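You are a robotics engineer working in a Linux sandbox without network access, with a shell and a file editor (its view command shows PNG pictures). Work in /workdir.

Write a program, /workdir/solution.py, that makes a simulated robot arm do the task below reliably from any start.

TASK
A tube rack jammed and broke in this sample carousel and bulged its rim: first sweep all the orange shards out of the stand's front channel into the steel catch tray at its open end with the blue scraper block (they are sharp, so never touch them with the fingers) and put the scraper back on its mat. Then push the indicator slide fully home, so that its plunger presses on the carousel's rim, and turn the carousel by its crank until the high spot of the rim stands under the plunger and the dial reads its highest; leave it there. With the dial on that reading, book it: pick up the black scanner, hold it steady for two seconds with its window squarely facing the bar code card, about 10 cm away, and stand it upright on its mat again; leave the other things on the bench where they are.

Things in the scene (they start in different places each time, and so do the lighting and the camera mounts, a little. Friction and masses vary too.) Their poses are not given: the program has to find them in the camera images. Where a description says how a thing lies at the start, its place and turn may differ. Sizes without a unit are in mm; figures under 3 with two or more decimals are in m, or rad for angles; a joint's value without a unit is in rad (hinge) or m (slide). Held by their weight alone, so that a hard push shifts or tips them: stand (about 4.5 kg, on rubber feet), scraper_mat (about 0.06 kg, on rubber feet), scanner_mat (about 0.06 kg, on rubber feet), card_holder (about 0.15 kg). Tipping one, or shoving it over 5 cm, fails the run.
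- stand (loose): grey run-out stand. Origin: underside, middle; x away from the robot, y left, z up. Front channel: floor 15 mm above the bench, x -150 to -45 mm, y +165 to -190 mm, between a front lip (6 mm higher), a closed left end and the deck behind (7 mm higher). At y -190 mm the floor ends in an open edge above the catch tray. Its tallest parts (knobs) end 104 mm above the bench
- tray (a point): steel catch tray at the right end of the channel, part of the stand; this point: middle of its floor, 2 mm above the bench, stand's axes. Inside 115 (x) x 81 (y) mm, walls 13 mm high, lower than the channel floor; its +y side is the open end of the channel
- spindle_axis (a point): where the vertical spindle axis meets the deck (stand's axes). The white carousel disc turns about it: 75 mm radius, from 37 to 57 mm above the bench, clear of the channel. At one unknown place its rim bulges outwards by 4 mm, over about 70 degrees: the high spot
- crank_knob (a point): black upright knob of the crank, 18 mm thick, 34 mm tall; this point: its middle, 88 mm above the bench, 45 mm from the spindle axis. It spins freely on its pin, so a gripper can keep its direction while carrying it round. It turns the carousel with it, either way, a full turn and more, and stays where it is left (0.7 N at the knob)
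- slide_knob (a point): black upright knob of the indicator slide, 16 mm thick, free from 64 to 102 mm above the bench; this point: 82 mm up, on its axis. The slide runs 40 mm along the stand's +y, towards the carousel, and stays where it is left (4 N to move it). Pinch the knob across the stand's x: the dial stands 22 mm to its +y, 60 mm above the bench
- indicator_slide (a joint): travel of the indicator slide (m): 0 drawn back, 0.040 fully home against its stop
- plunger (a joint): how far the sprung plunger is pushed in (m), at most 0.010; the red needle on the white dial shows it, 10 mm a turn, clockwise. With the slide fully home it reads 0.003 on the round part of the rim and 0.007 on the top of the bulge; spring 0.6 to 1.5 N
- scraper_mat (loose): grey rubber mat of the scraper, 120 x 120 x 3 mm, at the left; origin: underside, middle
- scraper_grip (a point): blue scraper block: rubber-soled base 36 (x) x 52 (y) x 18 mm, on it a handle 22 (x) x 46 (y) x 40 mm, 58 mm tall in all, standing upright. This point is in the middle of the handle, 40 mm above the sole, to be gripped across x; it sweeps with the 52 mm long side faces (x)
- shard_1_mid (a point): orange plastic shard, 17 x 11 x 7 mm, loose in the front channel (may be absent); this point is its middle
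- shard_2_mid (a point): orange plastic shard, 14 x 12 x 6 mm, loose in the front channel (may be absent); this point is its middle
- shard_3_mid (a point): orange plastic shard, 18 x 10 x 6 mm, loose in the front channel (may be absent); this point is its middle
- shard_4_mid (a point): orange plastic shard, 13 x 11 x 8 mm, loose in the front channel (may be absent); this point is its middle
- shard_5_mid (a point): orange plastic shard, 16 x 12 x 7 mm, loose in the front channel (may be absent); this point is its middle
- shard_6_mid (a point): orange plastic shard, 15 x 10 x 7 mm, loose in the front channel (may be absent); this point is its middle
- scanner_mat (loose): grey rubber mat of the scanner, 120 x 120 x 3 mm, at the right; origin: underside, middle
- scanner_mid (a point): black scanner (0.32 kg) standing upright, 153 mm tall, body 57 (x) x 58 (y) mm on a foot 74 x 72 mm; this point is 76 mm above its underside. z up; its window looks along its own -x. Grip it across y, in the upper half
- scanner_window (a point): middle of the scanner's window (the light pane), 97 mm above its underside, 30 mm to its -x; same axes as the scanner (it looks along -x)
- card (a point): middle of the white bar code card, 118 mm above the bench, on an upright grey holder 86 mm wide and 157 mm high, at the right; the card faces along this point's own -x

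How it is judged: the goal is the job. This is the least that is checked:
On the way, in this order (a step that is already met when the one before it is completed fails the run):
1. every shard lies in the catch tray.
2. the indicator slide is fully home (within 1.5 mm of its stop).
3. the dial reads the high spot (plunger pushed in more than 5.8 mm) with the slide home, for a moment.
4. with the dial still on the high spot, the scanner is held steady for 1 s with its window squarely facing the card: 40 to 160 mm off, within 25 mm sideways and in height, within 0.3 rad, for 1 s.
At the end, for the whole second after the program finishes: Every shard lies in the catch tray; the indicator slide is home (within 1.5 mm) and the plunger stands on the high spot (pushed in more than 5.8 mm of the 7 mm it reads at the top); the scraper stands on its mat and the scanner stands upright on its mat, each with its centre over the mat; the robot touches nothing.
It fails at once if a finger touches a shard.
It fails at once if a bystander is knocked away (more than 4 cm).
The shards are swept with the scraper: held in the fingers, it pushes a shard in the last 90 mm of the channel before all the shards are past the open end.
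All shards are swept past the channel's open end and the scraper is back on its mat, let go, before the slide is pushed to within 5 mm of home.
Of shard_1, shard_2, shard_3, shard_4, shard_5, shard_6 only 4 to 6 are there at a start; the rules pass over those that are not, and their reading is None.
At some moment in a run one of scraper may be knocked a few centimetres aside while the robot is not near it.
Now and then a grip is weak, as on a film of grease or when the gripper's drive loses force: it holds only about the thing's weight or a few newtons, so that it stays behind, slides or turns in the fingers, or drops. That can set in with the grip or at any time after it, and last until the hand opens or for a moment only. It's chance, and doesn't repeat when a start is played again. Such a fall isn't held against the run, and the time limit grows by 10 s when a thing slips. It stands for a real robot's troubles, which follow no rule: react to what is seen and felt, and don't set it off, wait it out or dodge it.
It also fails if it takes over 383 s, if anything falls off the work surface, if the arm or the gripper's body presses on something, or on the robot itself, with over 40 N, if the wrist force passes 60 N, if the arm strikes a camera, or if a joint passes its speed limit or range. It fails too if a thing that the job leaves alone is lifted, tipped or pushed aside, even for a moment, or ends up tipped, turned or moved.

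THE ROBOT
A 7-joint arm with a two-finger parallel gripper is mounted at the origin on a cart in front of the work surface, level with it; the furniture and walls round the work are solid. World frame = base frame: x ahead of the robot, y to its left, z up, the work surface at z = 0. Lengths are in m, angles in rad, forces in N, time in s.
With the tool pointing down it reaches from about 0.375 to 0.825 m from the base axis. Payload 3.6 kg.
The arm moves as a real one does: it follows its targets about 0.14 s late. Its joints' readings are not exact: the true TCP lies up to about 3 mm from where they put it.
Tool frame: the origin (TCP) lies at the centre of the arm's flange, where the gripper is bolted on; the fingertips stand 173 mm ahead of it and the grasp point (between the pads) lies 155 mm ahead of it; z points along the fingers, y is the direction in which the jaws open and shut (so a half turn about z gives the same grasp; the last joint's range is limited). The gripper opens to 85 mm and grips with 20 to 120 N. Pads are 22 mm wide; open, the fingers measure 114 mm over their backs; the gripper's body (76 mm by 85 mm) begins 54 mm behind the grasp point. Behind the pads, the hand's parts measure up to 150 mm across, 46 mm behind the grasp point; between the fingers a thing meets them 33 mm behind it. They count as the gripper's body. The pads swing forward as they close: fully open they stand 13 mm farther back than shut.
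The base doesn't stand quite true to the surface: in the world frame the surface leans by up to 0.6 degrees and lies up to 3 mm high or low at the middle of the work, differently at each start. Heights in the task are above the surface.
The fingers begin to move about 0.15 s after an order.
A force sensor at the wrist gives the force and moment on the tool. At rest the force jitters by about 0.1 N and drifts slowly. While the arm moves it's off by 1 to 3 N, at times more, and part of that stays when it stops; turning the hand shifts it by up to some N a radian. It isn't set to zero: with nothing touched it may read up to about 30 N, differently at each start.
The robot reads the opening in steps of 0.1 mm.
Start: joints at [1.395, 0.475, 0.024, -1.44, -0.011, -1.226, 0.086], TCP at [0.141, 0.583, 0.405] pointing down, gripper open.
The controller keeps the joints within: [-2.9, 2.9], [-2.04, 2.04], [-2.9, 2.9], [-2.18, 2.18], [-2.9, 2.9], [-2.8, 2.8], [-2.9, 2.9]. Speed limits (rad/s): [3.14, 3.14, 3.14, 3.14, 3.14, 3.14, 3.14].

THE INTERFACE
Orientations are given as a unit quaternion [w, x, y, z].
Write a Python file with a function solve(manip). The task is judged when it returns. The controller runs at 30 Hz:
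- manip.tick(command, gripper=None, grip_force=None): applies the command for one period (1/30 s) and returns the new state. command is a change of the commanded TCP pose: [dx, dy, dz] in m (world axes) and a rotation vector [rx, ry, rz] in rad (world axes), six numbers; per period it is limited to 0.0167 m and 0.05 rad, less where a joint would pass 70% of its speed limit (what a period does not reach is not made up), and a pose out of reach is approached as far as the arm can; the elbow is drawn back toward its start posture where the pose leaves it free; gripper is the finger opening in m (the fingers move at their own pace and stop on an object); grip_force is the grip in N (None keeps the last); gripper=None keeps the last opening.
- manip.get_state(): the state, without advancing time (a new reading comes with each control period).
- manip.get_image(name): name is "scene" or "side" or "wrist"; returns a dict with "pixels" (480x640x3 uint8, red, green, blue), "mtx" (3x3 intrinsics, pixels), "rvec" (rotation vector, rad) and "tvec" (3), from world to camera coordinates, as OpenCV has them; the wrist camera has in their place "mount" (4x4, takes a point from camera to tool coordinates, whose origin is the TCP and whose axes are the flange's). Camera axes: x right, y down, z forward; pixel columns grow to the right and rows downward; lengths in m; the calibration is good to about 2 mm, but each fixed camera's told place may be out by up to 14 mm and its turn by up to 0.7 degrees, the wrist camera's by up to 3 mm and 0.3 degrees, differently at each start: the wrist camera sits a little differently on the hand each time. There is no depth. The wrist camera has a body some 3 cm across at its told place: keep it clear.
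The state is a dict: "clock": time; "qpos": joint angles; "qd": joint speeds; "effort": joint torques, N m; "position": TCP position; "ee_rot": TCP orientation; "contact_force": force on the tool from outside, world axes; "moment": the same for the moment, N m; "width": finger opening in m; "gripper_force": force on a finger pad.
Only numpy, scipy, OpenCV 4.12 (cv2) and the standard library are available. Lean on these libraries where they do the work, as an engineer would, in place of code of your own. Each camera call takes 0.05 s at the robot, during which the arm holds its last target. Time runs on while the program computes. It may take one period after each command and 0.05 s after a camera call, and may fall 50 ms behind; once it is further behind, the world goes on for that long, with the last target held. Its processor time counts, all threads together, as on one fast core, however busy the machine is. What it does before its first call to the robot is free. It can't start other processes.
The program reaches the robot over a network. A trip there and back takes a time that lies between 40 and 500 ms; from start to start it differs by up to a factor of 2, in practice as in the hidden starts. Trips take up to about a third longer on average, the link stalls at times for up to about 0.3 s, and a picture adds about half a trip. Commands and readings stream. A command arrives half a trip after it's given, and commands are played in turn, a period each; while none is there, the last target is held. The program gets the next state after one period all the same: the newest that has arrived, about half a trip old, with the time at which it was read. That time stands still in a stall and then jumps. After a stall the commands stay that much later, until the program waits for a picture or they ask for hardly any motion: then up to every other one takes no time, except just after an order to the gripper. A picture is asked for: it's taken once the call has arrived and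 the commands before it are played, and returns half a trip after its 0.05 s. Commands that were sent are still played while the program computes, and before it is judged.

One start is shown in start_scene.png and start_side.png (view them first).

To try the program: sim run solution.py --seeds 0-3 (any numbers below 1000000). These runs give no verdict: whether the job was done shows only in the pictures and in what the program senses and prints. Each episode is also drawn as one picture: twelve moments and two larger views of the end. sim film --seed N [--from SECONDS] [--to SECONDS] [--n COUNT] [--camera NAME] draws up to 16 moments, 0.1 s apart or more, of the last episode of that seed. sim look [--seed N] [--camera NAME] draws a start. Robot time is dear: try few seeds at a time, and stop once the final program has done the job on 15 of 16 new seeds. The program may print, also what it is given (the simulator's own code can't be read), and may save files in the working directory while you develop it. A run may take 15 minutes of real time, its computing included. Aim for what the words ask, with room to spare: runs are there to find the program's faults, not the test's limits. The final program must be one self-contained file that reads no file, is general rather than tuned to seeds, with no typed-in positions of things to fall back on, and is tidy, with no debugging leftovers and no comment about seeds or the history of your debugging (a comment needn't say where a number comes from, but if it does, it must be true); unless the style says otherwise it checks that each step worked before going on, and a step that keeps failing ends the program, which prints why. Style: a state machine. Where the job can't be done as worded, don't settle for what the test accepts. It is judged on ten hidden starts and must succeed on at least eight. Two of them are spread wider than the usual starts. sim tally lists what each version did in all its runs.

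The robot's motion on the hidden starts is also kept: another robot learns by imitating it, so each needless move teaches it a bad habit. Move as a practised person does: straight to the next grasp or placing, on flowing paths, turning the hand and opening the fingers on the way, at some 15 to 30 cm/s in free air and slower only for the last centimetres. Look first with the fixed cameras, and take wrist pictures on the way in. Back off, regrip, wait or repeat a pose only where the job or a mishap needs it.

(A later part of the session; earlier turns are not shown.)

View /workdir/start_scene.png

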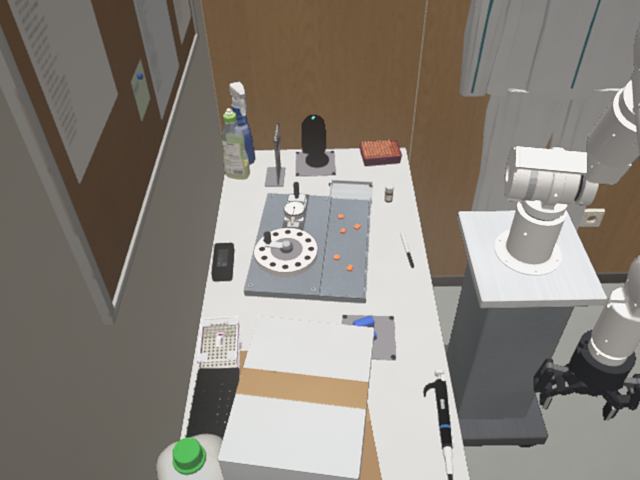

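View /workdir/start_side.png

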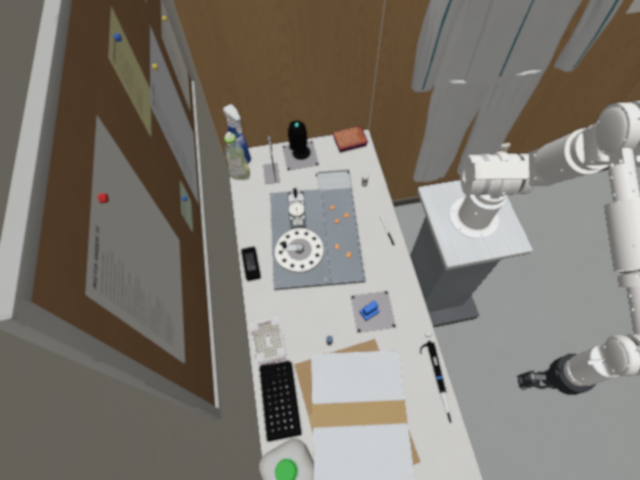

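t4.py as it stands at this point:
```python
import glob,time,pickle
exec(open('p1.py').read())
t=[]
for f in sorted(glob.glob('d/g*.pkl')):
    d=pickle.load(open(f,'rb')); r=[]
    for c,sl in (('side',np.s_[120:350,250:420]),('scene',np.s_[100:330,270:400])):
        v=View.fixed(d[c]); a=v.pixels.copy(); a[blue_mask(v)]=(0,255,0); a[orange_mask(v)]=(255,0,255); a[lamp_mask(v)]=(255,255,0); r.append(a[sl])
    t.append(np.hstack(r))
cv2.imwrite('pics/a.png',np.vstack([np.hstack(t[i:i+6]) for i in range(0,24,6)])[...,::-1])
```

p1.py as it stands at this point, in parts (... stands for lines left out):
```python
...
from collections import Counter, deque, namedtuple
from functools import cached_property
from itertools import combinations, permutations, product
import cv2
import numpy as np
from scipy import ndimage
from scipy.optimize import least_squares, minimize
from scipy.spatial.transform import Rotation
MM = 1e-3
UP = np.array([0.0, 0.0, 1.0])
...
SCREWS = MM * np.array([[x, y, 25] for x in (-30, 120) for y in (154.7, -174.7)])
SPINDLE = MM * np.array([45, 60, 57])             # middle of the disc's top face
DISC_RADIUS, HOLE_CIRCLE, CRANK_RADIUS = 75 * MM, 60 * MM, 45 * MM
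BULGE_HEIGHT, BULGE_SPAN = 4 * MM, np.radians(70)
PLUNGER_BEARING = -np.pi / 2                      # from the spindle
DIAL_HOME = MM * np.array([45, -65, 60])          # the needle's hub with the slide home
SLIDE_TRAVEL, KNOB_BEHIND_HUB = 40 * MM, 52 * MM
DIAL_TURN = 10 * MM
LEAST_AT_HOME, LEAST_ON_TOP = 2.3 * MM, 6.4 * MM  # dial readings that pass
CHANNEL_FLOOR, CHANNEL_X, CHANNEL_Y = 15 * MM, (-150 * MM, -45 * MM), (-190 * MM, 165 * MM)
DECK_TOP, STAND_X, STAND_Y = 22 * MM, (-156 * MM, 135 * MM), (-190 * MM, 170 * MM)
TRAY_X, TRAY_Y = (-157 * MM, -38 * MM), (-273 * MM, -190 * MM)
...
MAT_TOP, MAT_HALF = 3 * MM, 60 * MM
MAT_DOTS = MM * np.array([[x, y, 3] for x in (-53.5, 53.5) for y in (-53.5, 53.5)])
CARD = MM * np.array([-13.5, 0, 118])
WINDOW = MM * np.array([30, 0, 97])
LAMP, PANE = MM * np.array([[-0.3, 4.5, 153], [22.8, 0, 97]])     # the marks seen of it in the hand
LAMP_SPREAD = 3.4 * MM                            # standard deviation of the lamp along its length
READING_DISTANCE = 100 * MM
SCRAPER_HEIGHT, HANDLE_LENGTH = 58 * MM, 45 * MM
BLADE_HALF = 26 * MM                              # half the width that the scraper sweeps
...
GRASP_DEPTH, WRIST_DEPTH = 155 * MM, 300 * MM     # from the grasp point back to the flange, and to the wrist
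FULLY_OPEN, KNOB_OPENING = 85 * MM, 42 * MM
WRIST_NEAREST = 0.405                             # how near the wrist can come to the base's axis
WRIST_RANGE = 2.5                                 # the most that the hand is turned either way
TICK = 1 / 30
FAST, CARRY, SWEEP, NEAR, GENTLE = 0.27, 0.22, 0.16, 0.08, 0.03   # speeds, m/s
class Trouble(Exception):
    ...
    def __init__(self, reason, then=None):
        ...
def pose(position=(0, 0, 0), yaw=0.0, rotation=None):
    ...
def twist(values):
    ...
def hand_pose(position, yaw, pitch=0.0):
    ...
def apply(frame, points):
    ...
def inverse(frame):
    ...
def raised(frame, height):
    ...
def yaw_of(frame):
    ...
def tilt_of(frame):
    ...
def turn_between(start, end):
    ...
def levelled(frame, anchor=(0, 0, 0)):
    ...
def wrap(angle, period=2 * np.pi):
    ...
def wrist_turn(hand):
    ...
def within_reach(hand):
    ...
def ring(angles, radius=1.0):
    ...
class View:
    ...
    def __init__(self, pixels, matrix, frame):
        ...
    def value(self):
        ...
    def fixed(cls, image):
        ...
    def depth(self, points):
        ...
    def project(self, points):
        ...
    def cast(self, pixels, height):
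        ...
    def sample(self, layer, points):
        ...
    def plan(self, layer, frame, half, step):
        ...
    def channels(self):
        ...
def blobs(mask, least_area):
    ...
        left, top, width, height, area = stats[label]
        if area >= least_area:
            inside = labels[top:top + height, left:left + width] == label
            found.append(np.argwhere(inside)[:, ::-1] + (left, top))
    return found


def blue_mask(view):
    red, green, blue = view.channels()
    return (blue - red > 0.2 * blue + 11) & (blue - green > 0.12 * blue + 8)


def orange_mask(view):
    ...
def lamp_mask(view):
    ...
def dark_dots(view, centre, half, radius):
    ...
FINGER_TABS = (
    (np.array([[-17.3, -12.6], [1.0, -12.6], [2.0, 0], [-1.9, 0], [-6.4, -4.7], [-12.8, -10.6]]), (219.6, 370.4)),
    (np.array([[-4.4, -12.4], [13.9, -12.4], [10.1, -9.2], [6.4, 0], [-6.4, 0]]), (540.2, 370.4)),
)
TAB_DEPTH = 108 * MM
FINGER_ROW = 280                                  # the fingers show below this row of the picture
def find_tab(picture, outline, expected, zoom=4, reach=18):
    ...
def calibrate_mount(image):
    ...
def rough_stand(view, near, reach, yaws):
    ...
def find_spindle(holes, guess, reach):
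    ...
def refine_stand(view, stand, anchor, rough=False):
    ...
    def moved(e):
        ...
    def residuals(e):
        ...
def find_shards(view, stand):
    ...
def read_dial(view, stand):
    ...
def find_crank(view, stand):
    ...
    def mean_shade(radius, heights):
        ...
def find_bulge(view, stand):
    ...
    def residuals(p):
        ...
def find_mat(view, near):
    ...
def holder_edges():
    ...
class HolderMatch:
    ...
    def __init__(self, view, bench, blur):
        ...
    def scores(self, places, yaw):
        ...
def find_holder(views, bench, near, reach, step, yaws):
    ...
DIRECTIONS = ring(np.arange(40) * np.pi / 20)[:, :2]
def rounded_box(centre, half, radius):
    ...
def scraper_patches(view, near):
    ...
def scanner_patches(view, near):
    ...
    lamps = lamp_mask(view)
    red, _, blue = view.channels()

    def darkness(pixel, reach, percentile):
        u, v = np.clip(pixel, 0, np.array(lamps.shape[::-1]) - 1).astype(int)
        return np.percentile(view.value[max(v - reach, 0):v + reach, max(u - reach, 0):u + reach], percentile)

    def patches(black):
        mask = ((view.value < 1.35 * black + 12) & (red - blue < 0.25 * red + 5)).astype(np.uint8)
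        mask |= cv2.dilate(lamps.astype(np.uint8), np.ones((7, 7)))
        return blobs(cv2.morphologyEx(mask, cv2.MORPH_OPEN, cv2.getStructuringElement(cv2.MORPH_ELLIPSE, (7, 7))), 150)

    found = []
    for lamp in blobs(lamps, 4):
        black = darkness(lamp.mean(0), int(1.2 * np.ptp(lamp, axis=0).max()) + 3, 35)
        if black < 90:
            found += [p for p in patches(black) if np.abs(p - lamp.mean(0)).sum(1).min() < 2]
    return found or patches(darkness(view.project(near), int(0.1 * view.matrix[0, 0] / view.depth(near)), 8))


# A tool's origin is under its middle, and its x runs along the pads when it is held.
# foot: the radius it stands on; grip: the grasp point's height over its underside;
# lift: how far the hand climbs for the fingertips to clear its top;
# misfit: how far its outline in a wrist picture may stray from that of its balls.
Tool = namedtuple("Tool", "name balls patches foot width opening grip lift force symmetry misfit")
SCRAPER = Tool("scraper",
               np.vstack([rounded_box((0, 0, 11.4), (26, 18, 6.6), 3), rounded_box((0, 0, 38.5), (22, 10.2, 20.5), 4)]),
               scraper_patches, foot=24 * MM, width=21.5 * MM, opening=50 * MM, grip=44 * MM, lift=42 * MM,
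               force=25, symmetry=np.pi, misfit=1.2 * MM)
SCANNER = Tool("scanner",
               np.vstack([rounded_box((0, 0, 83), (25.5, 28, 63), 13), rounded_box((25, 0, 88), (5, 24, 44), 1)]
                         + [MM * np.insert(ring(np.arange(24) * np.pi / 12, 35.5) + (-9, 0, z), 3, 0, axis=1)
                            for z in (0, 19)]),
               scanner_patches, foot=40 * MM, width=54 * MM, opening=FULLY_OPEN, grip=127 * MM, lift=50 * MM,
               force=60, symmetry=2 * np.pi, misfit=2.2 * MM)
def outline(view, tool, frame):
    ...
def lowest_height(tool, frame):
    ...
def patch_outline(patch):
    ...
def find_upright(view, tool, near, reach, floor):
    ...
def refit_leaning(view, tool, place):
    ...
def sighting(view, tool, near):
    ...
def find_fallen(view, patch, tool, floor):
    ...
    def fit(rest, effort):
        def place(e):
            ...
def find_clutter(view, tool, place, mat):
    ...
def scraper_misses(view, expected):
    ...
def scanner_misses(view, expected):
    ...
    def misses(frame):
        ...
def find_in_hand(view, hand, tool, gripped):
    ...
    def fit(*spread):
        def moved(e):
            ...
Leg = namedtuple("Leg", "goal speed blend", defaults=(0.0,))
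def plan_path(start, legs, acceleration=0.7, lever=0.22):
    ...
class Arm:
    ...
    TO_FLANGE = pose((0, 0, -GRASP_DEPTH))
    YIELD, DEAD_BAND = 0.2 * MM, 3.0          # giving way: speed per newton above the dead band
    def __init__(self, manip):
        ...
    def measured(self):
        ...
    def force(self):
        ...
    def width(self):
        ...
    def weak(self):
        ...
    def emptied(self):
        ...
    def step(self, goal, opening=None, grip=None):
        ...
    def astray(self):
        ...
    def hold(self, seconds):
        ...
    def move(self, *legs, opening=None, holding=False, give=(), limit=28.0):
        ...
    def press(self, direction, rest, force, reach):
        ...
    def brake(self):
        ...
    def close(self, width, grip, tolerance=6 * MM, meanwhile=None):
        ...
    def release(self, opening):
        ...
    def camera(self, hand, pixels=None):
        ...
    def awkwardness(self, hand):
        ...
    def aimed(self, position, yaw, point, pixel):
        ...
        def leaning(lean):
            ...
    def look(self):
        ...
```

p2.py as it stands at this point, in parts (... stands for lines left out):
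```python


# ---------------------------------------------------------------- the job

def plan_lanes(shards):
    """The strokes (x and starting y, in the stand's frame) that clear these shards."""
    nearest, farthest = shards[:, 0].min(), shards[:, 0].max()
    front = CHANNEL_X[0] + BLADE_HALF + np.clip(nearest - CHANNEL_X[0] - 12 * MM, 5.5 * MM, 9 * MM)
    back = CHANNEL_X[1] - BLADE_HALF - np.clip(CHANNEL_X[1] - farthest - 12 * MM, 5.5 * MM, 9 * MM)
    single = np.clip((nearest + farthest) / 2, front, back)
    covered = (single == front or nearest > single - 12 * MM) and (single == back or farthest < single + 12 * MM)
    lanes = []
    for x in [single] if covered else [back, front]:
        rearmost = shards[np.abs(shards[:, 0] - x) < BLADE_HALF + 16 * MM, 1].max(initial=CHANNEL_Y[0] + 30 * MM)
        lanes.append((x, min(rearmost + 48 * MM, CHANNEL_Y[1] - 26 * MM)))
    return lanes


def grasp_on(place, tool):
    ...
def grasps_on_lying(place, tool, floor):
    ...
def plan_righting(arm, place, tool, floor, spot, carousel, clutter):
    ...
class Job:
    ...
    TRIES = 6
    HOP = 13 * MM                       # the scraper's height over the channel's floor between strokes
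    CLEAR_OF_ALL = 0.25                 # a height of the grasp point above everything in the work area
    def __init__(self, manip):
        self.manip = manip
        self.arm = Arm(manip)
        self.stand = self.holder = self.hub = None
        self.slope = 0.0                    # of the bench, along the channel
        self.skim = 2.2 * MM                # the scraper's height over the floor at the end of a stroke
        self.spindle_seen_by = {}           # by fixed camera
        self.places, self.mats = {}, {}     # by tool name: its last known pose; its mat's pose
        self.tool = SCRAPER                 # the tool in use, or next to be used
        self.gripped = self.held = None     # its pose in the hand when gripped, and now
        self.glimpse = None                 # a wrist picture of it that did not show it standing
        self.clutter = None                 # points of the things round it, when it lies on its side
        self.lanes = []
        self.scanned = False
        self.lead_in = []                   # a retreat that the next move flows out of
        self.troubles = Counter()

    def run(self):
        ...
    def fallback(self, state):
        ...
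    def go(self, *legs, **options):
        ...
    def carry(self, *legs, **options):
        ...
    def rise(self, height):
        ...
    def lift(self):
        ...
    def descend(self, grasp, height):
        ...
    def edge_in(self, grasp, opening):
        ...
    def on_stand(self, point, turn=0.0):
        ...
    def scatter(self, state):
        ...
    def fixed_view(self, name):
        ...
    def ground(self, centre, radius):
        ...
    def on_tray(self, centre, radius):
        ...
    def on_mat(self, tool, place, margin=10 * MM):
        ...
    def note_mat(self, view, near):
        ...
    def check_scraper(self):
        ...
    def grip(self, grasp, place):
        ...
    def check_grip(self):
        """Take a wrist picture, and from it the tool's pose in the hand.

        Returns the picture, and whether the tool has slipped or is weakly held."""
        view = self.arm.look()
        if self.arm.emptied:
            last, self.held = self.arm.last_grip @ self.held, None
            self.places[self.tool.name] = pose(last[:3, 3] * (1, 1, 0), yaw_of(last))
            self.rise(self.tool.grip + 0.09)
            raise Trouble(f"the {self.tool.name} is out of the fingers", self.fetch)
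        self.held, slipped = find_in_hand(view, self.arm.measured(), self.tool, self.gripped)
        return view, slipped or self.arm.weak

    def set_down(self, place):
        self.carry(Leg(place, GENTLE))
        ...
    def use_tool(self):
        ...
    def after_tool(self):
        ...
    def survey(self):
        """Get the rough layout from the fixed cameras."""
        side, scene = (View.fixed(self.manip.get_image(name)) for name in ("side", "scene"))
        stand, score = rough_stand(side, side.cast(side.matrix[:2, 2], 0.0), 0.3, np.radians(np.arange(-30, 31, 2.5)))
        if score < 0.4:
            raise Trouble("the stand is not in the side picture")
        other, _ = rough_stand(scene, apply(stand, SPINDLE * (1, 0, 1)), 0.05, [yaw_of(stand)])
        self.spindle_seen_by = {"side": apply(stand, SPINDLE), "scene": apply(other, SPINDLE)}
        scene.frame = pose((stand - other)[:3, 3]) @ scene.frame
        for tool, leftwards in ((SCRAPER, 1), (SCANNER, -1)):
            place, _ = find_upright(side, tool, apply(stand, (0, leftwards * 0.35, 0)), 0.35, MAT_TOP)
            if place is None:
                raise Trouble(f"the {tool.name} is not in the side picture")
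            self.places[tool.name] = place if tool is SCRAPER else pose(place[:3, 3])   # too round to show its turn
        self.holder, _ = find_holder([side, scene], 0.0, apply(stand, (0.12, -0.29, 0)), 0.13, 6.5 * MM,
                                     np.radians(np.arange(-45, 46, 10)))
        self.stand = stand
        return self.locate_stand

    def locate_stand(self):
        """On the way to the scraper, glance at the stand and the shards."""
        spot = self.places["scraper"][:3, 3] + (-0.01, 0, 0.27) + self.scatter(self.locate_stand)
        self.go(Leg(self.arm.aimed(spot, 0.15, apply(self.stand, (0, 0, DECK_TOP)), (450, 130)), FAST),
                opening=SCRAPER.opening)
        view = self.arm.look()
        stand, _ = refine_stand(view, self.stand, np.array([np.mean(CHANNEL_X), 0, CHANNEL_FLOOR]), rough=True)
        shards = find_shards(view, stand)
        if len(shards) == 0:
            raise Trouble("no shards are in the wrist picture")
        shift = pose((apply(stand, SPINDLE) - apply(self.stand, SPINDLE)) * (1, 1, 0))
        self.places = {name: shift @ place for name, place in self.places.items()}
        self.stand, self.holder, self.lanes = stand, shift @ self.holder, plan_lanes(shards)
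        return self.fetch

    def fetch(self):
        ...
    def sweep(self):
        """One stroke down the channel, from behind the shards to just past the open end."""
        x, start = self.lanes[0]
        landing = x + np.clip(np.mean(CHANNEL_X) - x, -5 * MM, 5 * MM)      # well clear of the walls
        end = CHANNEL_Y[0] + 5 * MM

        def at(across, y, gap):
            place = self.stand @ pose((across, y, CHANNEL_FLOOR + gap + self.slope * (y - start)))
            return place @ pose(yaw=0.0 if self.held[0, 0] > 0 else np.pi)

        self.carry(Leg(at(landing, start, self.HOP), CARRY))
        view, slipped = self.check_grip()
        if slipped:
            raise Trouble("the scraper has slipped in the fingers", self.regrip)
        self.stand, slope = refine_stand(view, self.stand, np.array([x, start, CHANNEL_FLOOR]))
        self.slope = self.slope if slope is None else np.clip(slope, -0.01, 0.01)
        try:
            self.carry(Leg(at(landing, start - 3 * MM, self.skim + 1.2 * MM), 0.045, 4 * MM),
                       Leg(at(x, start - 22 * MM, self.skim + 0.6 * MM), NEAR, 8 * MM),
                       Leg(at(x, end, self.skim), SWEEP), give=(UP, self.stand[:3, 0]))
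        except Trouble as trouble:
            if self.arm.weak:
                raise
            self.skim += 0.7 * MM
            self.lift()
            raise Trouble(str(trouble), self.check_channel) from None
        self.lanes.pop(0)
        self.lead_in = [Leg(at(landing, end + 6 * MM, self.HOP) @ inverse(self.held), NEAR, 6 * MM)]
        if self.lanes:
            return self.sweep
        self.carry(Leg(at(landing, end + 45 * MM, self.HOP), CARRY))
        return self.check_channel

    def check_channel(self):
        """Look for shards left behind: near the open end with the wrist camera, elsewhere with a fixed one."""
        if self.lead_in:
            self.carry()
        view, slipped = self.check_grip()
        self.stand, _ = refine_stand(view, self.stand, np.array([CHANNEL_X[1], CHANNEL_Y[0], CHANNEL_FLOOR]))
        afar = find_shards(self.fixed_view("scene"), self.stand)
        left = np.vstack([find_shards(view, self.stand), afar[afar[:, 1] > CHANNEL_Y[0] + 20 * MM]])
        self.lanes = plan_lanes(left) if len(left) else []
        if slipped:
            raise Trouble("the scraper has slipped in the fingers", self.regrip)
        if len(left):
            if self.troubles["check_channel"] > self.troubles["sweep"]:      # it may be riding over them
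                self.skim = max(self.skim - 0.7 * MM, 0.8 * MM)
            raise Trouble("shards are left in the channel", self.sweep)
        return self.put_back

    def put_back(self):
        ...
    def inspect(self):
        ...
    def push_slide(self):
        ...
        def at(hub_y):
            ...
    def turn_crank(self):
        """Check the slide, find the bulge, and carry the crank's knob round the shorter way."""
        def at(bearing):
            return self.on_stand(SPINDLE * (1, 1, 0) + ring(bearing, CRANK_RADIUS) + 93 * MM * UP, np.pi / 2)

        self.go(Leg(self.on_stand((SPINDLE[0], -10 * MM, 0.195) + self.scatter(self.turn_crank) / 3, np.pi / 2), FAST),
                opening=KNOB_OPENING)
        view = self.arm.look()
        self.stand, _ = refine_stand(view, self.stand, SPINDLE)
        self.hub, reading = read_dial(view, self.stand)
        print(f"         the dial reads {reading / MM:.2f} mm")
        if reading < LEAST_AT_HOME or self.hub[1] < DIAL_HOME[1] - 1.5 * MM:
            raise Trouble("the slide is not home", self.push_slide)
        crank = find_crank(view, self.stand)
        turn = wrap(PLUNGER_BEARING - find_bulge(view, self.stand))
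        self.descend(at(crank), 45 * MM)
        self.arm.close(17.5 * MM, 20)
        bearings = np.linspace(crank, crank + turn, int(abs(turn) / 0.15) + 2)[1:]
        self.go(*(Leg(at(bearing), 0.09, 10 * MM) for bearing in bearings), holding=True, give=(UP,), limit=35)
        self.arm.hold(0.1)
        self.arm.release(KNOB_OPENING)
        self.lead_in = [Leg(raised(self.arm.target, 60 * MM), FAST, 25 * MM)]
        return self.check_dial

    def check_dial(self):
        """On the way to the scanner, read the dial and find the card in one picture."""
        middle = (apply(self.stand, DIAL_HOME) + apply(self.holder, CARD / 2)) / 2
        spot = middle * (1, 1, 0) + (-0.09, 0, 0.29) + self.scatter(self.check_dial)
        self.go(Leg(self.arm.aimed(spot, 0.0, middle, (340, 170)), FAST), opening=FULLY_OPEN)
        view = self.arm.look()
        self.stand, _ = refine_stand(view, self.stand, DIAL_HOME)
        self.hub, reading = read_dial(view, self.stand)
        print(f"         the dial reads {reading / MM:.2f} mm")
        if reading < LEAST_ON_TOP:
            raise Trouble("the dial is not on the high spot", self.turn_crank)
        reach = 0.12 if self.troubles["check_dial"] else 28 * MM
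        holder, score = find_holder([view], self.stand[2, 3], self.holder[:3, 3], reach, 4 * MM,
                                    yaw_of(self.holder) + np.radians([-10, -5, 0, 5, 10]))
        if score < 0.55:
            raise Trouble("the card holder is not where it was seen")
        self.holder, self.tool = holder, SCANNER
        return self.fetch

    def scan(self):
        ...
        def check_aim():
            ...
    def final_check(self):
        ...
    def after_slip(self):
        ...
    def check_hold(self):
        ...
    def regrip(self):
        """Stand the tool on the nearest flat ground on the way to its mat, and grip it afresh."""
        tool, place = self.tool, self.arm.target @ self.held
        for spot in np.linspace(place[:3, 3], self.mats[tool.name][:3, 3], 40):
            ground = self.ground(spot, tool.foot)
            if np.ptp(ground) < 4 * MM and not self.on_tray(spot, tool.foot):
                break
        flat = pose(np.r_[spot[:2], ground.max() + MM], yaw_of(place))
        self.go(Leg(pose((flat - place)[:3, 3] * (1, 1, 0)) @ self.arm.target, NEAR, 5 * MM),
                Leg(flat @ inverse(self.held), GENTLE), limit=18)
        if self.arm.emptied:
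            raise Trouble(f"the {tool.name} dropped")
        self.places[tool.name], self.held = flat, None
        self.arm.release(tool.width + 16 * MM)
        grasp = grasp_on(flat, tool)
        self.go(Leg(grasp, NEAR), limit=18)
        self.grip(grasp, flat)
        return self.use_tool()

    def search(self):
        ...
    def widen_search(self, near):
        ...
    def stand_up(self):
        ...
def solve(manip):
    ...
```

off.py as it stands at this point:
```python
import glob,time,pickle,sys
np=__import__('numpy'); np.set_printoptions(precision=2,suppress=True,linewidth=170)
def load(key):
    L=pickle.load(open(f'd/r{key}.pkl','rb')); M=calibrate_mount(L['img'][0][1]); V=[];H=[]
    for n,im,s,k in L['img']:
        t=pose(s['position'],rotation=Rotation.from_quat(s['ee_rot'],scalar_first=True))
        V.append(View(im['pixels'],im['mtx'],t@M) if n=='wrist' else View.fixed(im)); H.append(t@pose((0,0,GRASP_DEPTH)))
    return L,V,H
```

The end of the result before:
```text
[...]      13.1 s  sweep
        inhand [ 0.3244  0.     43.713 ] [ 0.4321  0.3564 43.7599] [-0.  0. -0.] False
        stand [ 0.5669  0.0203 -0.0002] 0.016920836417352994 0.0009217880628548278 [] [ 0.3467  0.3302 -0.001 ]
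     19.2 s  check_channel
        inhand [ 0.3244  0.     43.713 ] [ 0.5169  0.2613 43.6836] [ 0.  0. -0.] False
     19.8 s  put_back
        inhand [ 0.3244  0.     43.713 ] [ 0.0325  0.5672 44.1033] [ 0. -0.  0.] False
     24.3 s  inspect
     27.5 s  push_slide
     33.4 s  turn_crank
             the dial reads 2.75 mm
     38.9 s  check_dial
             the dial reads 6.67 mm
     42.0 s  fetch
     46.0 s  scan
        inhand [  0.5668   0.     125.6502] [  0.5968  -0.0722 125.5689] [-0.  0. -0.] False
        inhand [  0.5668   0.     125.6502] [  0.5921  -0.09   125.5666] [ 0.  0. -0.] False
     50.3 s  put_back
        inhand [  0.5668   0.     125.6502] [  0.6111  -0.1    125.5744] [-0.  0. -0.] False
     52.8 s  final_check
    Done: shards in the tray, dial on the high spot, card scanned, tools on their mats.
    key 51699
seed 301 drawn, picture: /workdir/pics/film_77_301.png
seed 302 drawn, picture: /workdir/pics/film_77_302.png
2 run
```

```bash
cd /workdir && cat > t16.py <<'E'
exec(open('p1.py').read()+open('off.py').read())
L,V,H=load('51822'); out=[]
for i in (-2,-1):
    v=V[i]; near=v.cast((345,190),.08)
    P=scanner_patches(v,near); pl,m=find_upright(v,SCANNER,near,.13,0.0); print(len(P),pl[:3,3]*1e3,yaw_of(pl),m*1e3)
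    im=v.pixels.copy()
    for p in P: cv2.polylines(im,[cv2.convexHull(p.astype(np.int32))],True,(255,0,0)); 
    for q in v.project(apply(pl,SCANNER.balls[:,:3])): cv2.circle(im,np.int32(q),1,(0,255,0))
    out.append(cv2.resize(im[50:300,220:470],None,fx=3,fy=3))
    print(find_mat(v,near)[:3,3])
cv2.imwrite('pics/a.png',np.hstack(out)[...,::-1])
E
python3 t16.py
```

View /workdir/pics/a.png

```text
1 [ 540.25 -370.11    0.  ] 0.008296592147924995 4.663191566013778
[ 0.54 -0.37 -0.  ]
1 [ 541.78 -370.23    0.  ] -0.08539935509989201 2.1984086847684656
[ 0.54 -0.37 -0.  ]
```

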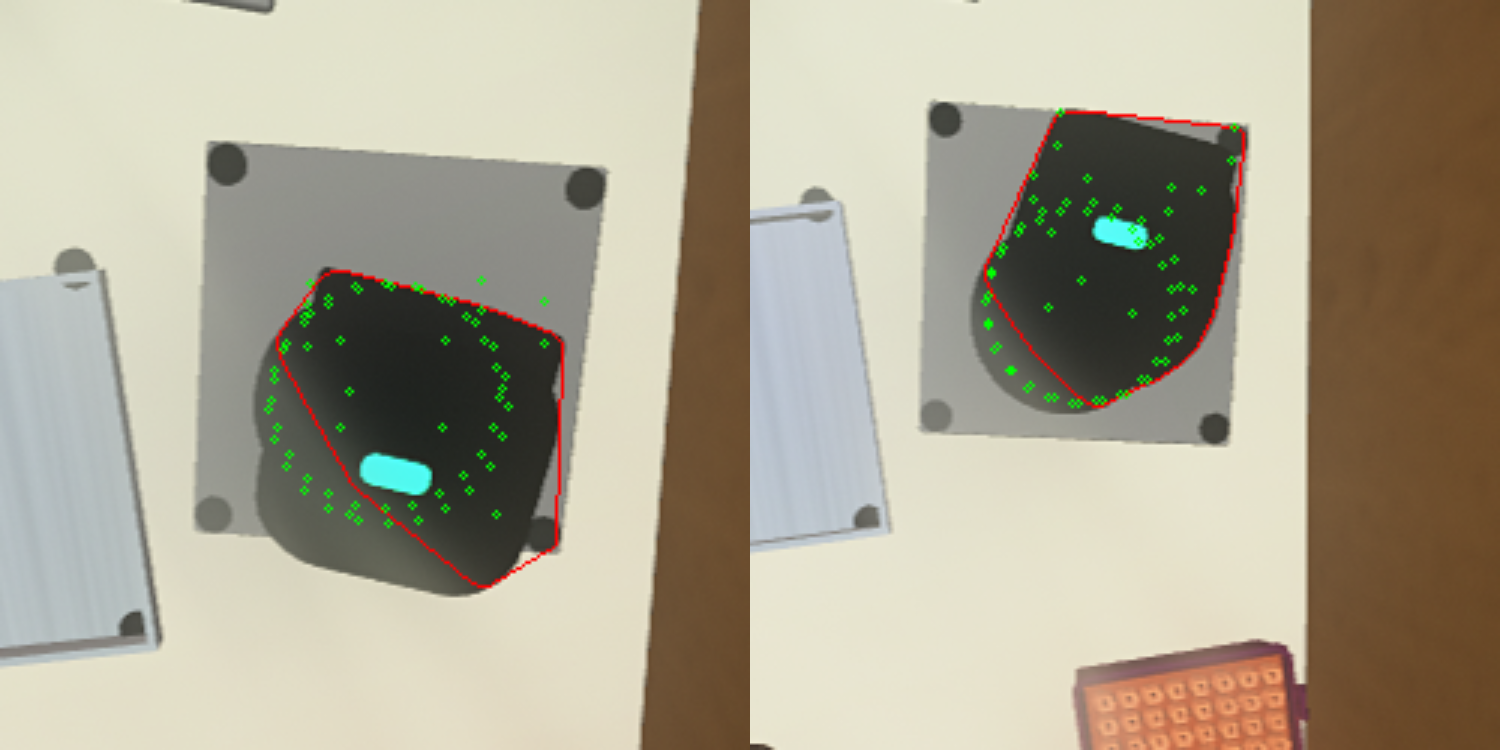

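```bash
cd /workdir && cp p1.py p1_prev.py && python3 - <<'E'
def rep(s,a,b):
    assert s.count(a)==1,(a,s.count(a)); return s.replace(a,b)
s=open('p1.py').read()
s=rep(s,'''    def patches(black):
        mask = ((view.value < 1.35 * black + 12) & (red - blue < 0.25 * red + 5)).astype(np.uint8)
        mask |= cv2.dilate(lamps.astype(np.uint8), np.ones((7, 7)))
''','''    def patches(black):
        dark = (view.value < black + min(0.35 * black, 10) + 12) & (red - blue < 0.25 * red + 5)
        mask = whole_surfaces(view, dark) | cv2.dilate(lamps.astype(np.uint8), np.ones((7, 7)))
''')
s=rep(s,"if black < 90:","if black < 130:")
s=rep(s,'''def blue_mask(''','''def whole_surfaces(view, mask):
    """A mask grown to the edges of each surface that it largely covers, since glare pales part of a surface."""
    steps = cv2.morphologyEx(cv2.GaussianBlur(view.value, (0, 0), 0.8), cv2.MORPH_GRADIENT, np.ones((3, 3)))
    count, surfaces = cv2.connectedComponents((steps < 8).astype(np.uint8), connectivity=4)
    covered = np.bincount(surfaces[mask], minlength=count) > 0.25 * np.bincount(surfaces.ravel())
    covered[0] = False
    return mask | cv2.dilate(covered.astype(np.uint8)[surfaces], np.ones((5, 5)))


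def blue_mask(''')
open('p1.py','w').write(s)
E
cat > t17.py <<'E'
import sys
exec(open(sys.argv[1]).read()+open('off.py').read())
rng=np.random.default_rng(1); Y,X=np.mgrid[:480,:640]
def glare(v,c,a,s):
    g=(a*np.exp(-((X-c[0])**2+(Y-c[1])**2)/2/s**2))[...,None]; return View(np.uint8(v.pixels*(1-g)+g*np.array([255,252,235])),v.matrix,v.frame)
if __name__=='__main__':
  for f in sorted(glob.glob('d/r*.pkl')):
    L,V,H=load(f[3:8])
    for i,v in enumerate(V):
        z=H[i][2,3]
        if L['img'][i][0]!='wrist' or not (.225<z<.242 and H[i][1,3]<-.2) or L['img'][i][2]['width']<.08: continue
        near=apply(H[i],(.03,0,z)); t=time.process_time(); pl,m=find_upright(v,SCANNER,near,.13,z-.232); t=time.process_time()-t
        if pl is None: print(f,i,None); continue
        r=[]
        for k in range(6):
            p2,m2=find_upright(glare(v,v.project(apply(pl,.1*UP))+rng.uniform(-70,70,2),rng.uniform(.25,.5),rng.uniform(35,70)),SCANNER,near,.13,z-.232)
            r.append('None' if p2 is None else '%.1f/%.0f/%.2f'%(m2*1e3,np.linalg.norm((p2-pl)[:3,3])*1e3,abs(wrap(yaw_of(p2)-yaw_of(pl)))))
        print(f[3:8],i,pl[:2,3]*1e3,'%.2f m=%.2f t=%.2f'%(yaw_of(pl),m*1e3,t),*r)
E
python3 t17.py p1_prev.py; echo; python3 t17.py p1.py
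```

```text
48575 24 [ 552.12 -378.58] 0.13 m=0.63 t=0.06 0.5/0/0.01 0.9/1/0.00 7.5/5/0.54 0.8/0/0.01 3.8/2/0.05 1.3/1/0.01
48575 26 [ 545.99 -302.43] 1.59 m=10.27 t=0.05 10.5/2/0.06 11.0/4/0.02 10.5/1/0.01 3.9/34/1.39 10.4/1/0.05 10.5/1/0.01
50710 19 [ 592.49 -349.75] 0.12 m=0.72 t=0.08 1.3/0/0.00 2.5/0/0.01 2.6/1/0.00 6.6/2/0.04 3.4/1/0.03 2.0/1/0.01
50710 21 [ 611.85 -370.26] 0.67 m=35.38 t=0.14 35.6/4/0.14 16.5/45/2.49 35.8/55/2.36 35.8/55/2.36 35.8/54/2.36 35.9/55/2.36
50710 24 [ 598.28 -339.54] 1.48 m=0.73 t=0.05 2.1/1/1.29 0.9/1/0.02 3.2/0/0.01 2.7/0/0.00 3.3/1/1.37 0.9/1/0.01
50710 28 [ 594.14 -335.99] -0.29 m=1.29 t=0.05 0.8/0/0.00 1.1/0/0.00 3.6/1/0.00 3.0/0/0.00 1.0/0/0.00 1.6/1/0.00
51286 21 [ 528.11 -346.84] 0.22 m=0.90 t=0.08 0.6/0/0.00 9.0/3/0.09 0.7/0/0.00 0.7/0/0.00 1.1/0/0.01 0.7/0/0.00
51286 25 [ 509.29 -356.  ] -0.13 m=1.42 t=0.08 3.3/0/0.01 1.3/0/0.00 4.2/1/0.01 1.3/0/0.00 4.9/1/0.01 1.9/0/0.01
51638 22 [ 552.88 -355.77] -0.40 m=1.62 t=0.05 1.4/1/0.02 1.4/1/0.00 1.3/1/0.01 3.1/1/0.02 1.5/1/0.02 1.3/1/0.01
51638 26 [ 558.33 -355.04] -0.32 m=1.14 t=0.05 4.8/1/0.03 2.4/0/0.02 2.6/0/0.02 4.6/1/0.03 0.9/0/0.00 2.8/1/0.02
51699 15 [ 542.42 -372.9 ] -0.29 m=0.43 t=0.05 0.8/0/0.00 3.4/1/0.03 0.3/0/0.02 0.3/0/0.01 2.4/1/0.02 0.6/0/0.01
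51699 19 [ 544.5  -375.54] -0.12 m=1.26 t=0.06 1.6/1/0.00 1.1/0/0.01 2.3/0/0.01 1.5/0/0.01 5.2/3/1.47 1.3/0/0.01
51822 15 [ 539.88 -370.82] 0.00 m=4.50 t=0.05 1.0/4/0.23 3.4/2/0.22 2.7/2/0.23 3.3/2/0.22 12.0/118/2.61 1.7/3/0.22
52116 17 [ 535.24 -364.59] 0.07 m=0.54 t=0.04 0.5/0/0.00 0.5/0/0.00 3.8/1/0.01 3.9/2/0.02 2.9/1/0.01 1.1/1/0.01
52116 19 [ 471.04 -367.27] 0.49 m=28.80 t=0.09 27.9/2/0.00 31.9/152/2.89 31.9/152/2.89 31.9/152/2.89 27.9/2/0.01 31.9/152/2.89
53528 15 [ 558.25 -394.04] -0.65 m=0.58 t=0.05 1.6/1/0.03 0.3/0/0.00 0.6/0/0.00 1.1/5/1.67 0.7/0/0.01 2.2/1/0.01
53528 19 [ 548.37 -382.7 ] -0.42 m=1.06 t=0.05 1.3/1/0.01 3.6/3/0.06 1.7/0/0.02 1.3/1/0.02 3.1/1/0.01 2.1/3/0.01
54471 21 [ 590.61 -338.94] -0.41 m=0.49 t=0.06 0.4/0/0.00 3.2/1/0.02 4.2/4/1.49 0.3/0/0.01 0.3/0/0.00 2.7/0/0.01
54471 25 [ 564.48 -347.12] -0.08 m=1.67 t=0.06 1.4/2/0.03 5.3/1/0.05 1.7/4/0.12 1.5/2/0.03 4.6/1/0.05 2.4/3/0.20
54522 18 [ 492.16 -381.6 ] 0.38 m=0.92 t=0.09 1.2/0/0.01 1.1/0/0.01 2.4/1/0.00 0.7/0/0.00 1.0/1/0.01 4.4/1/0.01
54522 22 [ 484.34 -373.72] -0.03 m=1.41 t=0.06 4.9/2/0.01 2.3/3/0.10 1.3/2/0.04 1.3/2/0.04 5.1/1/0.04 4.5/5/0.18
54743 14 [ 535.37 -356.02] 0.26 m=0.46 t=0.05 1.6/1/0.01 4.0/3/0.10 0.7/1/0.01 1.8/1/0.01 0.5/0/0.01 0.5/0/0.01
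54743 18 [ 525.57 -366.65] -0.13 m=1.58 t=0.05 1.4/0/0.00 2.8/1/0.00 2.4/0/0.00 3.2/0/0.00 1.3/0/0.00 4.3/0/0.00

48575 24 [ 552.06 -378.6 ] 0.12 m=0.44 t=0.07 0.4/0/0.00 0.7/0/0.01 0.8/0/0.01 0.7/0/0.01 0.8/0/0.01 0.7/0/0.01
48575 26 [ 545.92 -302.13] 1.60 m=10.39 t=0.06 10.4/1/0.00 10.4/0/0.00 10.4/0/0.00 10.4/0/0.00 10.4/0/0.00 10.4/1/0.00
50710 19 [ 592.47 -349.88] 0.11 m=0.54 t=0.05 0.5/0/0.00 0.5/0/0.00 0.5/0/0.00 0.5/0/0.00 0.5/0/0.00 0.5/0/0.00
d/r50710.pkl 21 None
50710 24 [ 598.28 -339.61] 1.49 m=0.53 t=0.06 0.5/0/0.00 0.5/0/0.00 0.8/1/0.02 0.5/0/0.00 0.8/1/0.02 0.8/0/0.02
50710 28 [ 593.96 -336.09] -0.29 m=1.06 t=0.06 1.0/0/0.00 0.8/0/0.00 1.0/0/0.00 1.1/0/0.00 0.9/0/0.00 0.9/0/0.00
51286 21 [ 528.11 -346.85] 0.22 m=0.68 t=0.06 0.6/0/0.00 0.6/0/0.00 0.6/0/0.00 0.6/0/0.00 0.6/0/0.00 0.7/0/0.00
51286 25 [ 509.19 -356.07] -0.13 m=1.30 t=0.06 1.2/0/0.00 1.2/0/0.00 1.2/0/0.00 1.2/0/0.00 1.2/0/0.00 1.2/0/0.00
51638 22 [ 552.76 -355.88] -0.39 m=1.43 t=0.06 1.5/1/0.01 1.5/1/0.01 1.5/1/0.00 1.4/0/0.00 1.5/1/0.00 1.4/0/0.00
51638 26 [ 558.25 -355.11] -0.33 m=0.97 t=0.06 0.9/0/0.00 0.9/0/0.00 0.8/0/0.00 0.9/0/0.01 0.9/0/0.00 0.8/0/0.00
51699 15 [ 542.34 -372.85] -0.29 m=0.28 t=0.06 0.3/0/0.01 0.3/0/0.01 0.3/0/0.01 0.3/0/0.01 0.3/0/0.01 0.3/0/0.01
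51699 19 [ 544.45 -375.65] -0.12 m=1.05 t=0.05 1.0/0/0.01 1.0/0/0.00 0.9/0/0.01 0.9/0/0.00 1.1/0/0.00 1.0/0/0.01
51822 15 [ 538.87 -367.31] -0.22 m=0.97 t=0.05 1.0/0/0.00 1.0/0/0.00 1.0/0/0.00 0.4/0/0.01 1.1/0/0.00 1.0/0/0.00
52116 17 [ 535.21 -364.53] 0.07 m=0.42 t=0.08 0.4/0/0.00 0.4/0/0.00 0.4/0/0.00 0.4/0/0.00 0.5/0/0.00 0.5/0/0.00
52116 19 [ 470.31 -368.77] 0.49 m=28.01 t=0.09 27.6/1/0.01 31.9/153/2.89 18.0/167/2.56 27.7/1/0.01 26.7/3/0.01 31.9/153/2.89
53528 15 [ 558.26 -394.28] -0.66 m=0.71 t=0.06 0.7/0/0.00 0.7/0/0.00 0.7/0/0.00 0.7/0/0.00 0.7/0/0.00 0.7/0/0.00
53528 19 [ 548.45 -382.6 ] -0.43 m=0.82 t=0.07 1.2/1/0.02 1.2/1/0.01 1.2/1/0.01 1.2/1/0.01 1.2/1/0.01 1.2/1/0.01
54471 21 [ 590.48 -338.92] -0.41 m=0.31 t=0.06 0.3/0/0.01 0.3/0/0.00 0.3/0/0.01 0.3/0/0.00 0.3/0/0.00 0.3/0/0.00
54471 25 [ 564.47 -347.26] -0.08 m=1.51 t=0.06 1.5/2/0.06 1.5/0/0.00 1.5/0/0.00 1.4/2/0.06 1.5/2/0.06 1.5/2/0.06
54522 18 [ 492.1  -381.58] 0.38 m=0.74 t=0.08 1.0/0/0.00 0.7/0/0.00 1.0/0/0.01 1.1/0/0.00 1.1/0/0.01 1.1/0/0.01
54522 22 [ 484.29 -374.02] -0.03 m=1.19 t=0.07 1.1/0/0.01 1.2/1/0.04 1.3/1/0.04 1.0/0/0.01 0.9/0/0.00 1.1/0/0.00
54743 14 [ 535.26 -355.98] 0.25 m=0.40 t=0.07 0.5/0/0.01 0.4/0/0.00 0.4/0/0.00 0.5/0/0.00 0.4/0/0.00 0.5/0/0.00
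54743 18 [ 525.68 -366.78] -0.13 m=1.34 t=0.06 1.3/0/0.00 1.3/0/0.00 1.3/0/0.00 1.3/0/0.00 1.3/0/0.00 1.3/0/0.00
```

```bash
cd /workdir && python3 - <<'E'
def rep(s,a,b):
    assert s.count(a)==1,(a,s.count(a)); return s.replace(a,b)
s=open('p1.py').read()
s=rep(s,"misfit=2.2 * MM","misfit=2.8 * MM")
open('p1.py','w').write(s)
s=open('p2.py').read()
s=rep(s,'''        if slipped:
            raise Trouble("the scraper has slipped in the fingers", self.regrip)
        self.stand, slope = refine_stand(view, self.stand, np.array([x, start, CHANNEL_FLOOR]))
        self.slope = self.slope if slope is None else np.clip(slope, -0.01, 0.01)
''','''        self.stand, slope = refine_stand(view, self.stand, np.array([x, start, CHANNEL_FLOOR]))
        self.slope = self.slope if slope is None else np.clip(slope, -0.01, 0.01)
        if slipped:
            raise Trouble("the scraper has slipped in the fingers", self.regrip)
''')
s=rep(s,'''        self.stand, _ = refine_stand(view, self.stand, np.array([CHANNEL_X[1], CHANNEL_Y[0], CHANNEL_FLOOR]))
''','''        here = apply(inverse(self.stand), self.arm.target[:3, 3])[1]
        self.stand, _ = refine_stand(view, self.stand, np.array([CHANNEL_X[1], here, CHANNEL_FLOOR]))
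''')
s=rep(s,'''        self.held, slipped = find_in_hand(view, self.arm.measured(), self.tool, self.gripped)
''','''        self.held, slipped = find_in_hand(view, self.arm.measured(), self.tool, self.gripped)
        if self.by_feel and np.abs(self.held - self.gripped)[:3, 3].max() < 8 * MM:
            self.gripped, slipped = self.held, False
        self.by_feel = False
''')
s=rep(s,'''        self.grip(grasp, flat)
''','''        self.grip(grasp, flat)
        self.by_feel = True
''')
s=rep(s,'''        self.glimpse = None     ''','''        self.by_feel = False                # gripped without a picture, so that the next one sets that pose
        self.glimpse = None     ''')
s=rep(s,"ground.max() + MM], yaw_of(place))","ground.max() + 0.5 * MM], yaw_of(place))")
open('p2.py','w').write(s)
E
cat > rp.py <<'E'
import sys,io,contextlib
exec(open('p1.py').read()+open('p2.py').read()+open('off.py').read())
Y,X=np.mgrid[:480,:640]
REC=[]
def spy(name,f):
    g=globals()[name]
    def w(*a,**k):
        r=g(*a,**k); REC.append((name,np.atleast_1d(np.array(f(r,a),float)))); return r
    globals()[name]=w
P=lambda p:np.r_[p[:3,3]*1e3,yaw_of(p)*100] if p is not None else np.full(4,9e3)
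spy('refine_stand',lambda r,a:P(r[0]@pose(a[2]))); spy('find_shards',lambda r,a:10*len(r)); spy('read_dial',lambda r,a:np.r_[r[0]*1e3,r[1]*1e4])
spy('find_crank',lambda r,a:r*45); spy('find_bulge',lambda r,a:np.degrees(r%6.283)); spy('find_mat',lambda r,a:P(r)[:3]); spy('find_holder',lambda r,a:P(r[0])*(1,1,1,.3))
spy('find_upright',lambda r,a:np.r_[P(r[0])[:3],r[1]*1e3]); spy('find_in_hand',lambda r,a:np.r_[r[0][:3,3]*1e3,r[1]*50]); spy('calibrate_mount',lambda r,a:r[:3,3]*1e3); spy('plan_lanes',lambda r,a:np.array(r)[[0,-1]].ravel()*1e3)
class Stop(Exception): pass
def replay(L,G):
    REC.clear(); imgs=list(L['img'])
    class M:
        st=imgs[0][2]
        def get_state(s): return s.st
        def get_image(s,n):
            if not imgs or imgs[0][0]!=n: raise Stop
            _,im,s.st,k=imgs.pop(0); im=dict(im)
            if G: g=G[n]; im['pixels']=np.uint8(im['pixels']*(1-g)+g*np.array([255,252,235]))
            return im
    def mv(s,*legs,**k): s.target=legs[-1].goal; s.fake=True
    def hold(s,t): s.state=dict(s.state,clock=s.state['clock']+t)
    Arm.move=mv; Arm.hold=hold; Arm.close=Arm.press=Arm.release=lambda *a,**k:None
    og=Job.__dict__.get('_g') or Job.grip; Job._g=og
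    def grip(s,g,p):
        s.arm.measured=lambda:g; og(s,g,p); del s.arm.measured
    Job.grip=grip
    o=io.StringIO()
    with contextlib.redirect_stdout(o):
        try: Job(M()).run()
        except Stop: pass
    return list(REC),[l.strip() for l in o.getvalue().split('\n') if l.startswith('        ') and 'reads' not in l]
if __name__=='__main__':
  for key in sys.argv[2:]:
    L=pickle.load(open(f'd/r{key}.pkl','rb')); base,tr=replay(L,None); print(key,len(base),tr)
    for k in range(int(sys.argv[1])):
        rng=np.random.default_rng([k,int(key)]); G={}; D={}
        for n in ('wrist','side','scene'):
            c=rng.uniform((150,30),(520,380)); a=rng.uniform(.3,.5); s=rng.uniform(35,70); G[n]=(a*np.exp(-((X-c[0])**2+(Y-c[1])**2)/2/s**2))[...,None]; D[n]=np.r_[c,a,s].round(2)
        r,t=replay(L,G); bad=[]
        for i,((n1,a),(n2,b)) in enumerate(zip(base,r)):
            if n1!=n2: break
            if np.abs(a-b).max()>(2.5 if i>3 else 8): bad.append(f'{i}{n1}{(b-a).round(1)}')
        if bad or t!=tr: print('  ',k,D['wrist'],bad[:4],t[:2] if t!=tr else '')
E
python3 rp.py 25 51699 51822 54522 51286 54743
```

```text
51699 22 []
   1 [450.   233.95   0.39  52.03] ['2find_upright[845.8 655.4   0.  971.3]'] 
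   7 [412.78 245.88   0.49  61.46] ['8find_upright[3.8 3.  0.4 4.2]'] ['the scraper is not seen standing there', "what is seen does not have the scraper's shape"]
   10 [203.   155.78   0.32  65.49] ['1find_upright[8637.7 8653.3 8997.     inf]'] ['the scraper is not in the side picture']
   15 [409.73 312.31   0.3   67.13] ['9find_in_hand[-47.5   6.9  18.9  50. ]', '11find_in_hand[-46.6   6.8  18.1  50. ]', '12refine_stand[38.5  0.5  0.  -0. ]', '13find_in_hand[-45.6   9.3  42.9  50. ]'] ['the scraper has slipped in the fingers', 'the scraper has slipped in the fingers']
   16 [299.26 212.93   0.3   57.71] ['9find_in_hand[-1.   1.2  4.1 50. ]', '11find_in_hand[-1.   1.3  4.7 50. ]', '12refine_stand[38.5  0.5  0.  -0. ]', '13find_in_hand[-1.1  1.3  4.7  0. ]'] ['the scraper has slipped in the fingers']
   17 [311.61 303.43   0.48  43.12] ['9find_in_hand[-0.9  1.1  4.1 50. ]', '11find_in_hand[-0.8  1.1  4.1 50. ]', '12refine_stand[38.5  0.7  0.  -0. ]', '13find_in_hand[-0.5  1.   4.   0. ]'] ['the scraper has slipped in the fingers']
   22 [330.9  373.59   0.34  69.4 ] ['17find_in_hand[-1.3  0.6  3.5 50. ]'] 
51822 22 []
   1 [257.19 231.35   0.43  67.34] ['9find_in_hand[-1.1  1.   3.7 50. ]', '11find_in_hand[-1.   1.   3.9 50. ]', '12refine_stand[ 39.9 -11.2   0.2  -0. ]', '13find_in_hand[-0.8  0.9  3.8  0. ]'] ['the scraper has slipped in the fingers']
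   2 [354.6  191.39   0.33  68.81] ['9find_in_hand[-1.4  0.8  3.2 50. ]', '12refine_stand[ 40.  -11.4  -0.    0.1]', '14refine_stand[-99.7 238.1  -0.1  -0. ]'] ['the scraper has slipped in the fingers']
   24 [365.26 329.19   0.49  51.6 ] ['2find_upright[854.7 580.1   0.  974.6]'] 
54522 41 ['the scraper does not stand on its mat']
   3 [153.91 245.75   0.49  51.35] ['2find_upright[8506.2 9373.1 8997.     inf]'] ['the scanner is not in the side picture']
   4 [517.78 176.1    0.34  55.82] ['19find_upright[4.  0.3 0.1 1.6]', '24find_upright[8.2 6.4 0.1 7.7]'] ['the scraper does not stand on its mat', 'the scraper does not stand on its mat']
   7 [303.53 341.75   0.47  45.01] ['19find_upright[ 0.  -3.   0.1  0. ]', '24find_upright[ 0.  -3.   0.1  0. ]', '40find_upright[ 0.2 -3.   0.1  0.1]'] 
   10 [314.37 138.4    0.46  35.05] ['19find_upright[ 2.7 -0.1  0.1  0. ]', '24find_upright[ 2.6 -0.1  0.1  0. ]', '40find_upright[ 2.6 -0.2  0.1  0. ]'] 
   11 [327.03 200.51   0.42  64.54] ['9find_in_hand[-1.3  1.   3.7 50. ]', '12refine_stand[ 37.1 -31.1   0.3   0. ]', '14refine_stand[-61.9 252.    0.2  -0.1]'] ['the scraper has slipped in the fingers']
   13 [489.19 313.42   0.39  59.4 ] ['2find_upright[906.7 492.9   0.  886.2]', '34find_mat[8515.6 9372.8 9003.7]'] ['the scraper does not stand on its mat', "the scanner's mat is not in the wrist picture"]
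   14 [455.    83.96   0.34  50.91] ['19find_upright[8582.8 8685.7 8994.5    inf]', '20find_upright[0.6 0.3 3.2 0.3]', '24find_upright[ 1.6 -3.5  0.2  2.2]'] ['the scraper does not stand on its mat', 'the scraper does not stand on its mat']
   15 [242.22 348.81   0.45  54.51] ['19find_upright[ 0.  -3.   0.1  0. ]', '24find_upright[ 0.  -3.   0.1  0. ]', '40find_upright[ 0.2 -2.9  0.1  0.1]'] 
   19 [239.3  346.73   0.44  53.82] ['33find_holder[ 2.6 -1.3 -0.  -0.1]'] 
   20 [279.46 213.58   0.45  66.51] ['17find_in_hand[-1.   1.2  4.1 50. ]', '38find_in_hand[  4.4  -0.6  -5.4 -50. ]'] 
   21 [462.12 310.24   0.48  37.62] ['33find_holder[ 3.   1.8 -0.   0.4]'] 
   22 [476.47 353.82   0.44  51.43] ['19find_upright[3.4 0.5 0.2 1. ]', '24find_upright[ 2.7 -0.1  0.2  1. ]', '40find_upright[ 2.9 -0.1  0.2  1.1]'] 
51286 22 ['the scraper does not stand on its mat', 'the scraper is not seen in the hand', 'the scraper is not seen in the hand', 'the scraper is not in full view', 'the scraper is not in full view', 'the scraper is not in full view']
   3 [451.17 149.1    0.33  42.22] ['2find_upright[798.2 772.1   0.  920.2]', '19find_upright[3.2 0.6 0.1 0.6]'] 
   21 [464.36 357.85   0.43  53.85] ['1find_upright[ 5.7 11.7  0.  11. ]', '19find_upright[ 5.7 10.2 -0.  11.9]', '20find_upright[ 0.6  0.2  3.  -0.4]'] 
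54743 36 []
   0 [351.96  35.2    0.48  55.8 ] ['2find_upright[863.8 559.8   0.  780.1]', '29find_mat[8473.2 9368.  8999.5]'] ["the scanner's mat is not in the wrist picture"]
   5 [272.52 268.22   0.46  49.86] ['35find_upright[-0.4  0.3  0.1  3. ]'] ['the scraper does not stand on its mat']
   6 [263.25 214.67   0.39  68.77] ['19find_upright[ 2.8 -2.6  0.1  0.9]', '35find_upright[ 3.  -2.7  0.1  1.1]'] 
   8 [351.53  93.74   0.47  49.86] ['2find_upright[3.4 9.1 0.  3.8]'] 
   13 [455.87 231.5    0.38  56.09] ['19find_upright[ 0.9  0.1 -0.1  2.9]'] ['the scraper does not stand on its mat', 'the scraper is not seen standing there']
   17 [329.03  41.66   0.39  65.05] ['19find_upright[-0.5 -2.7 -0.2  1. ]'] 
   18 [309.03 211.12   0.46  68.91] ['9find_in_hand[-1.7  1.4  5.3 50. ]', '11find_in_hand[-1.6  1.5  5.5 50. ]', '12refine_stand[34.8  3.8  0.1 -0.1]', '13find_in_hand[-1.6  1.5  5.6  0. ]'] ['the scraper has slipped in the fingers']
   20 [496.74  68.66   0.42  61.37] ['2find_upright[863.7 533.1   0.  780.9]', '29find_mat[8473.2 9368.  8999.5]'] ["the scanner's mat is not in the wrist picture"]
   21 [186.01 145.07   0.41  56.78] [] ['the scraper does not stand on its mat']
```

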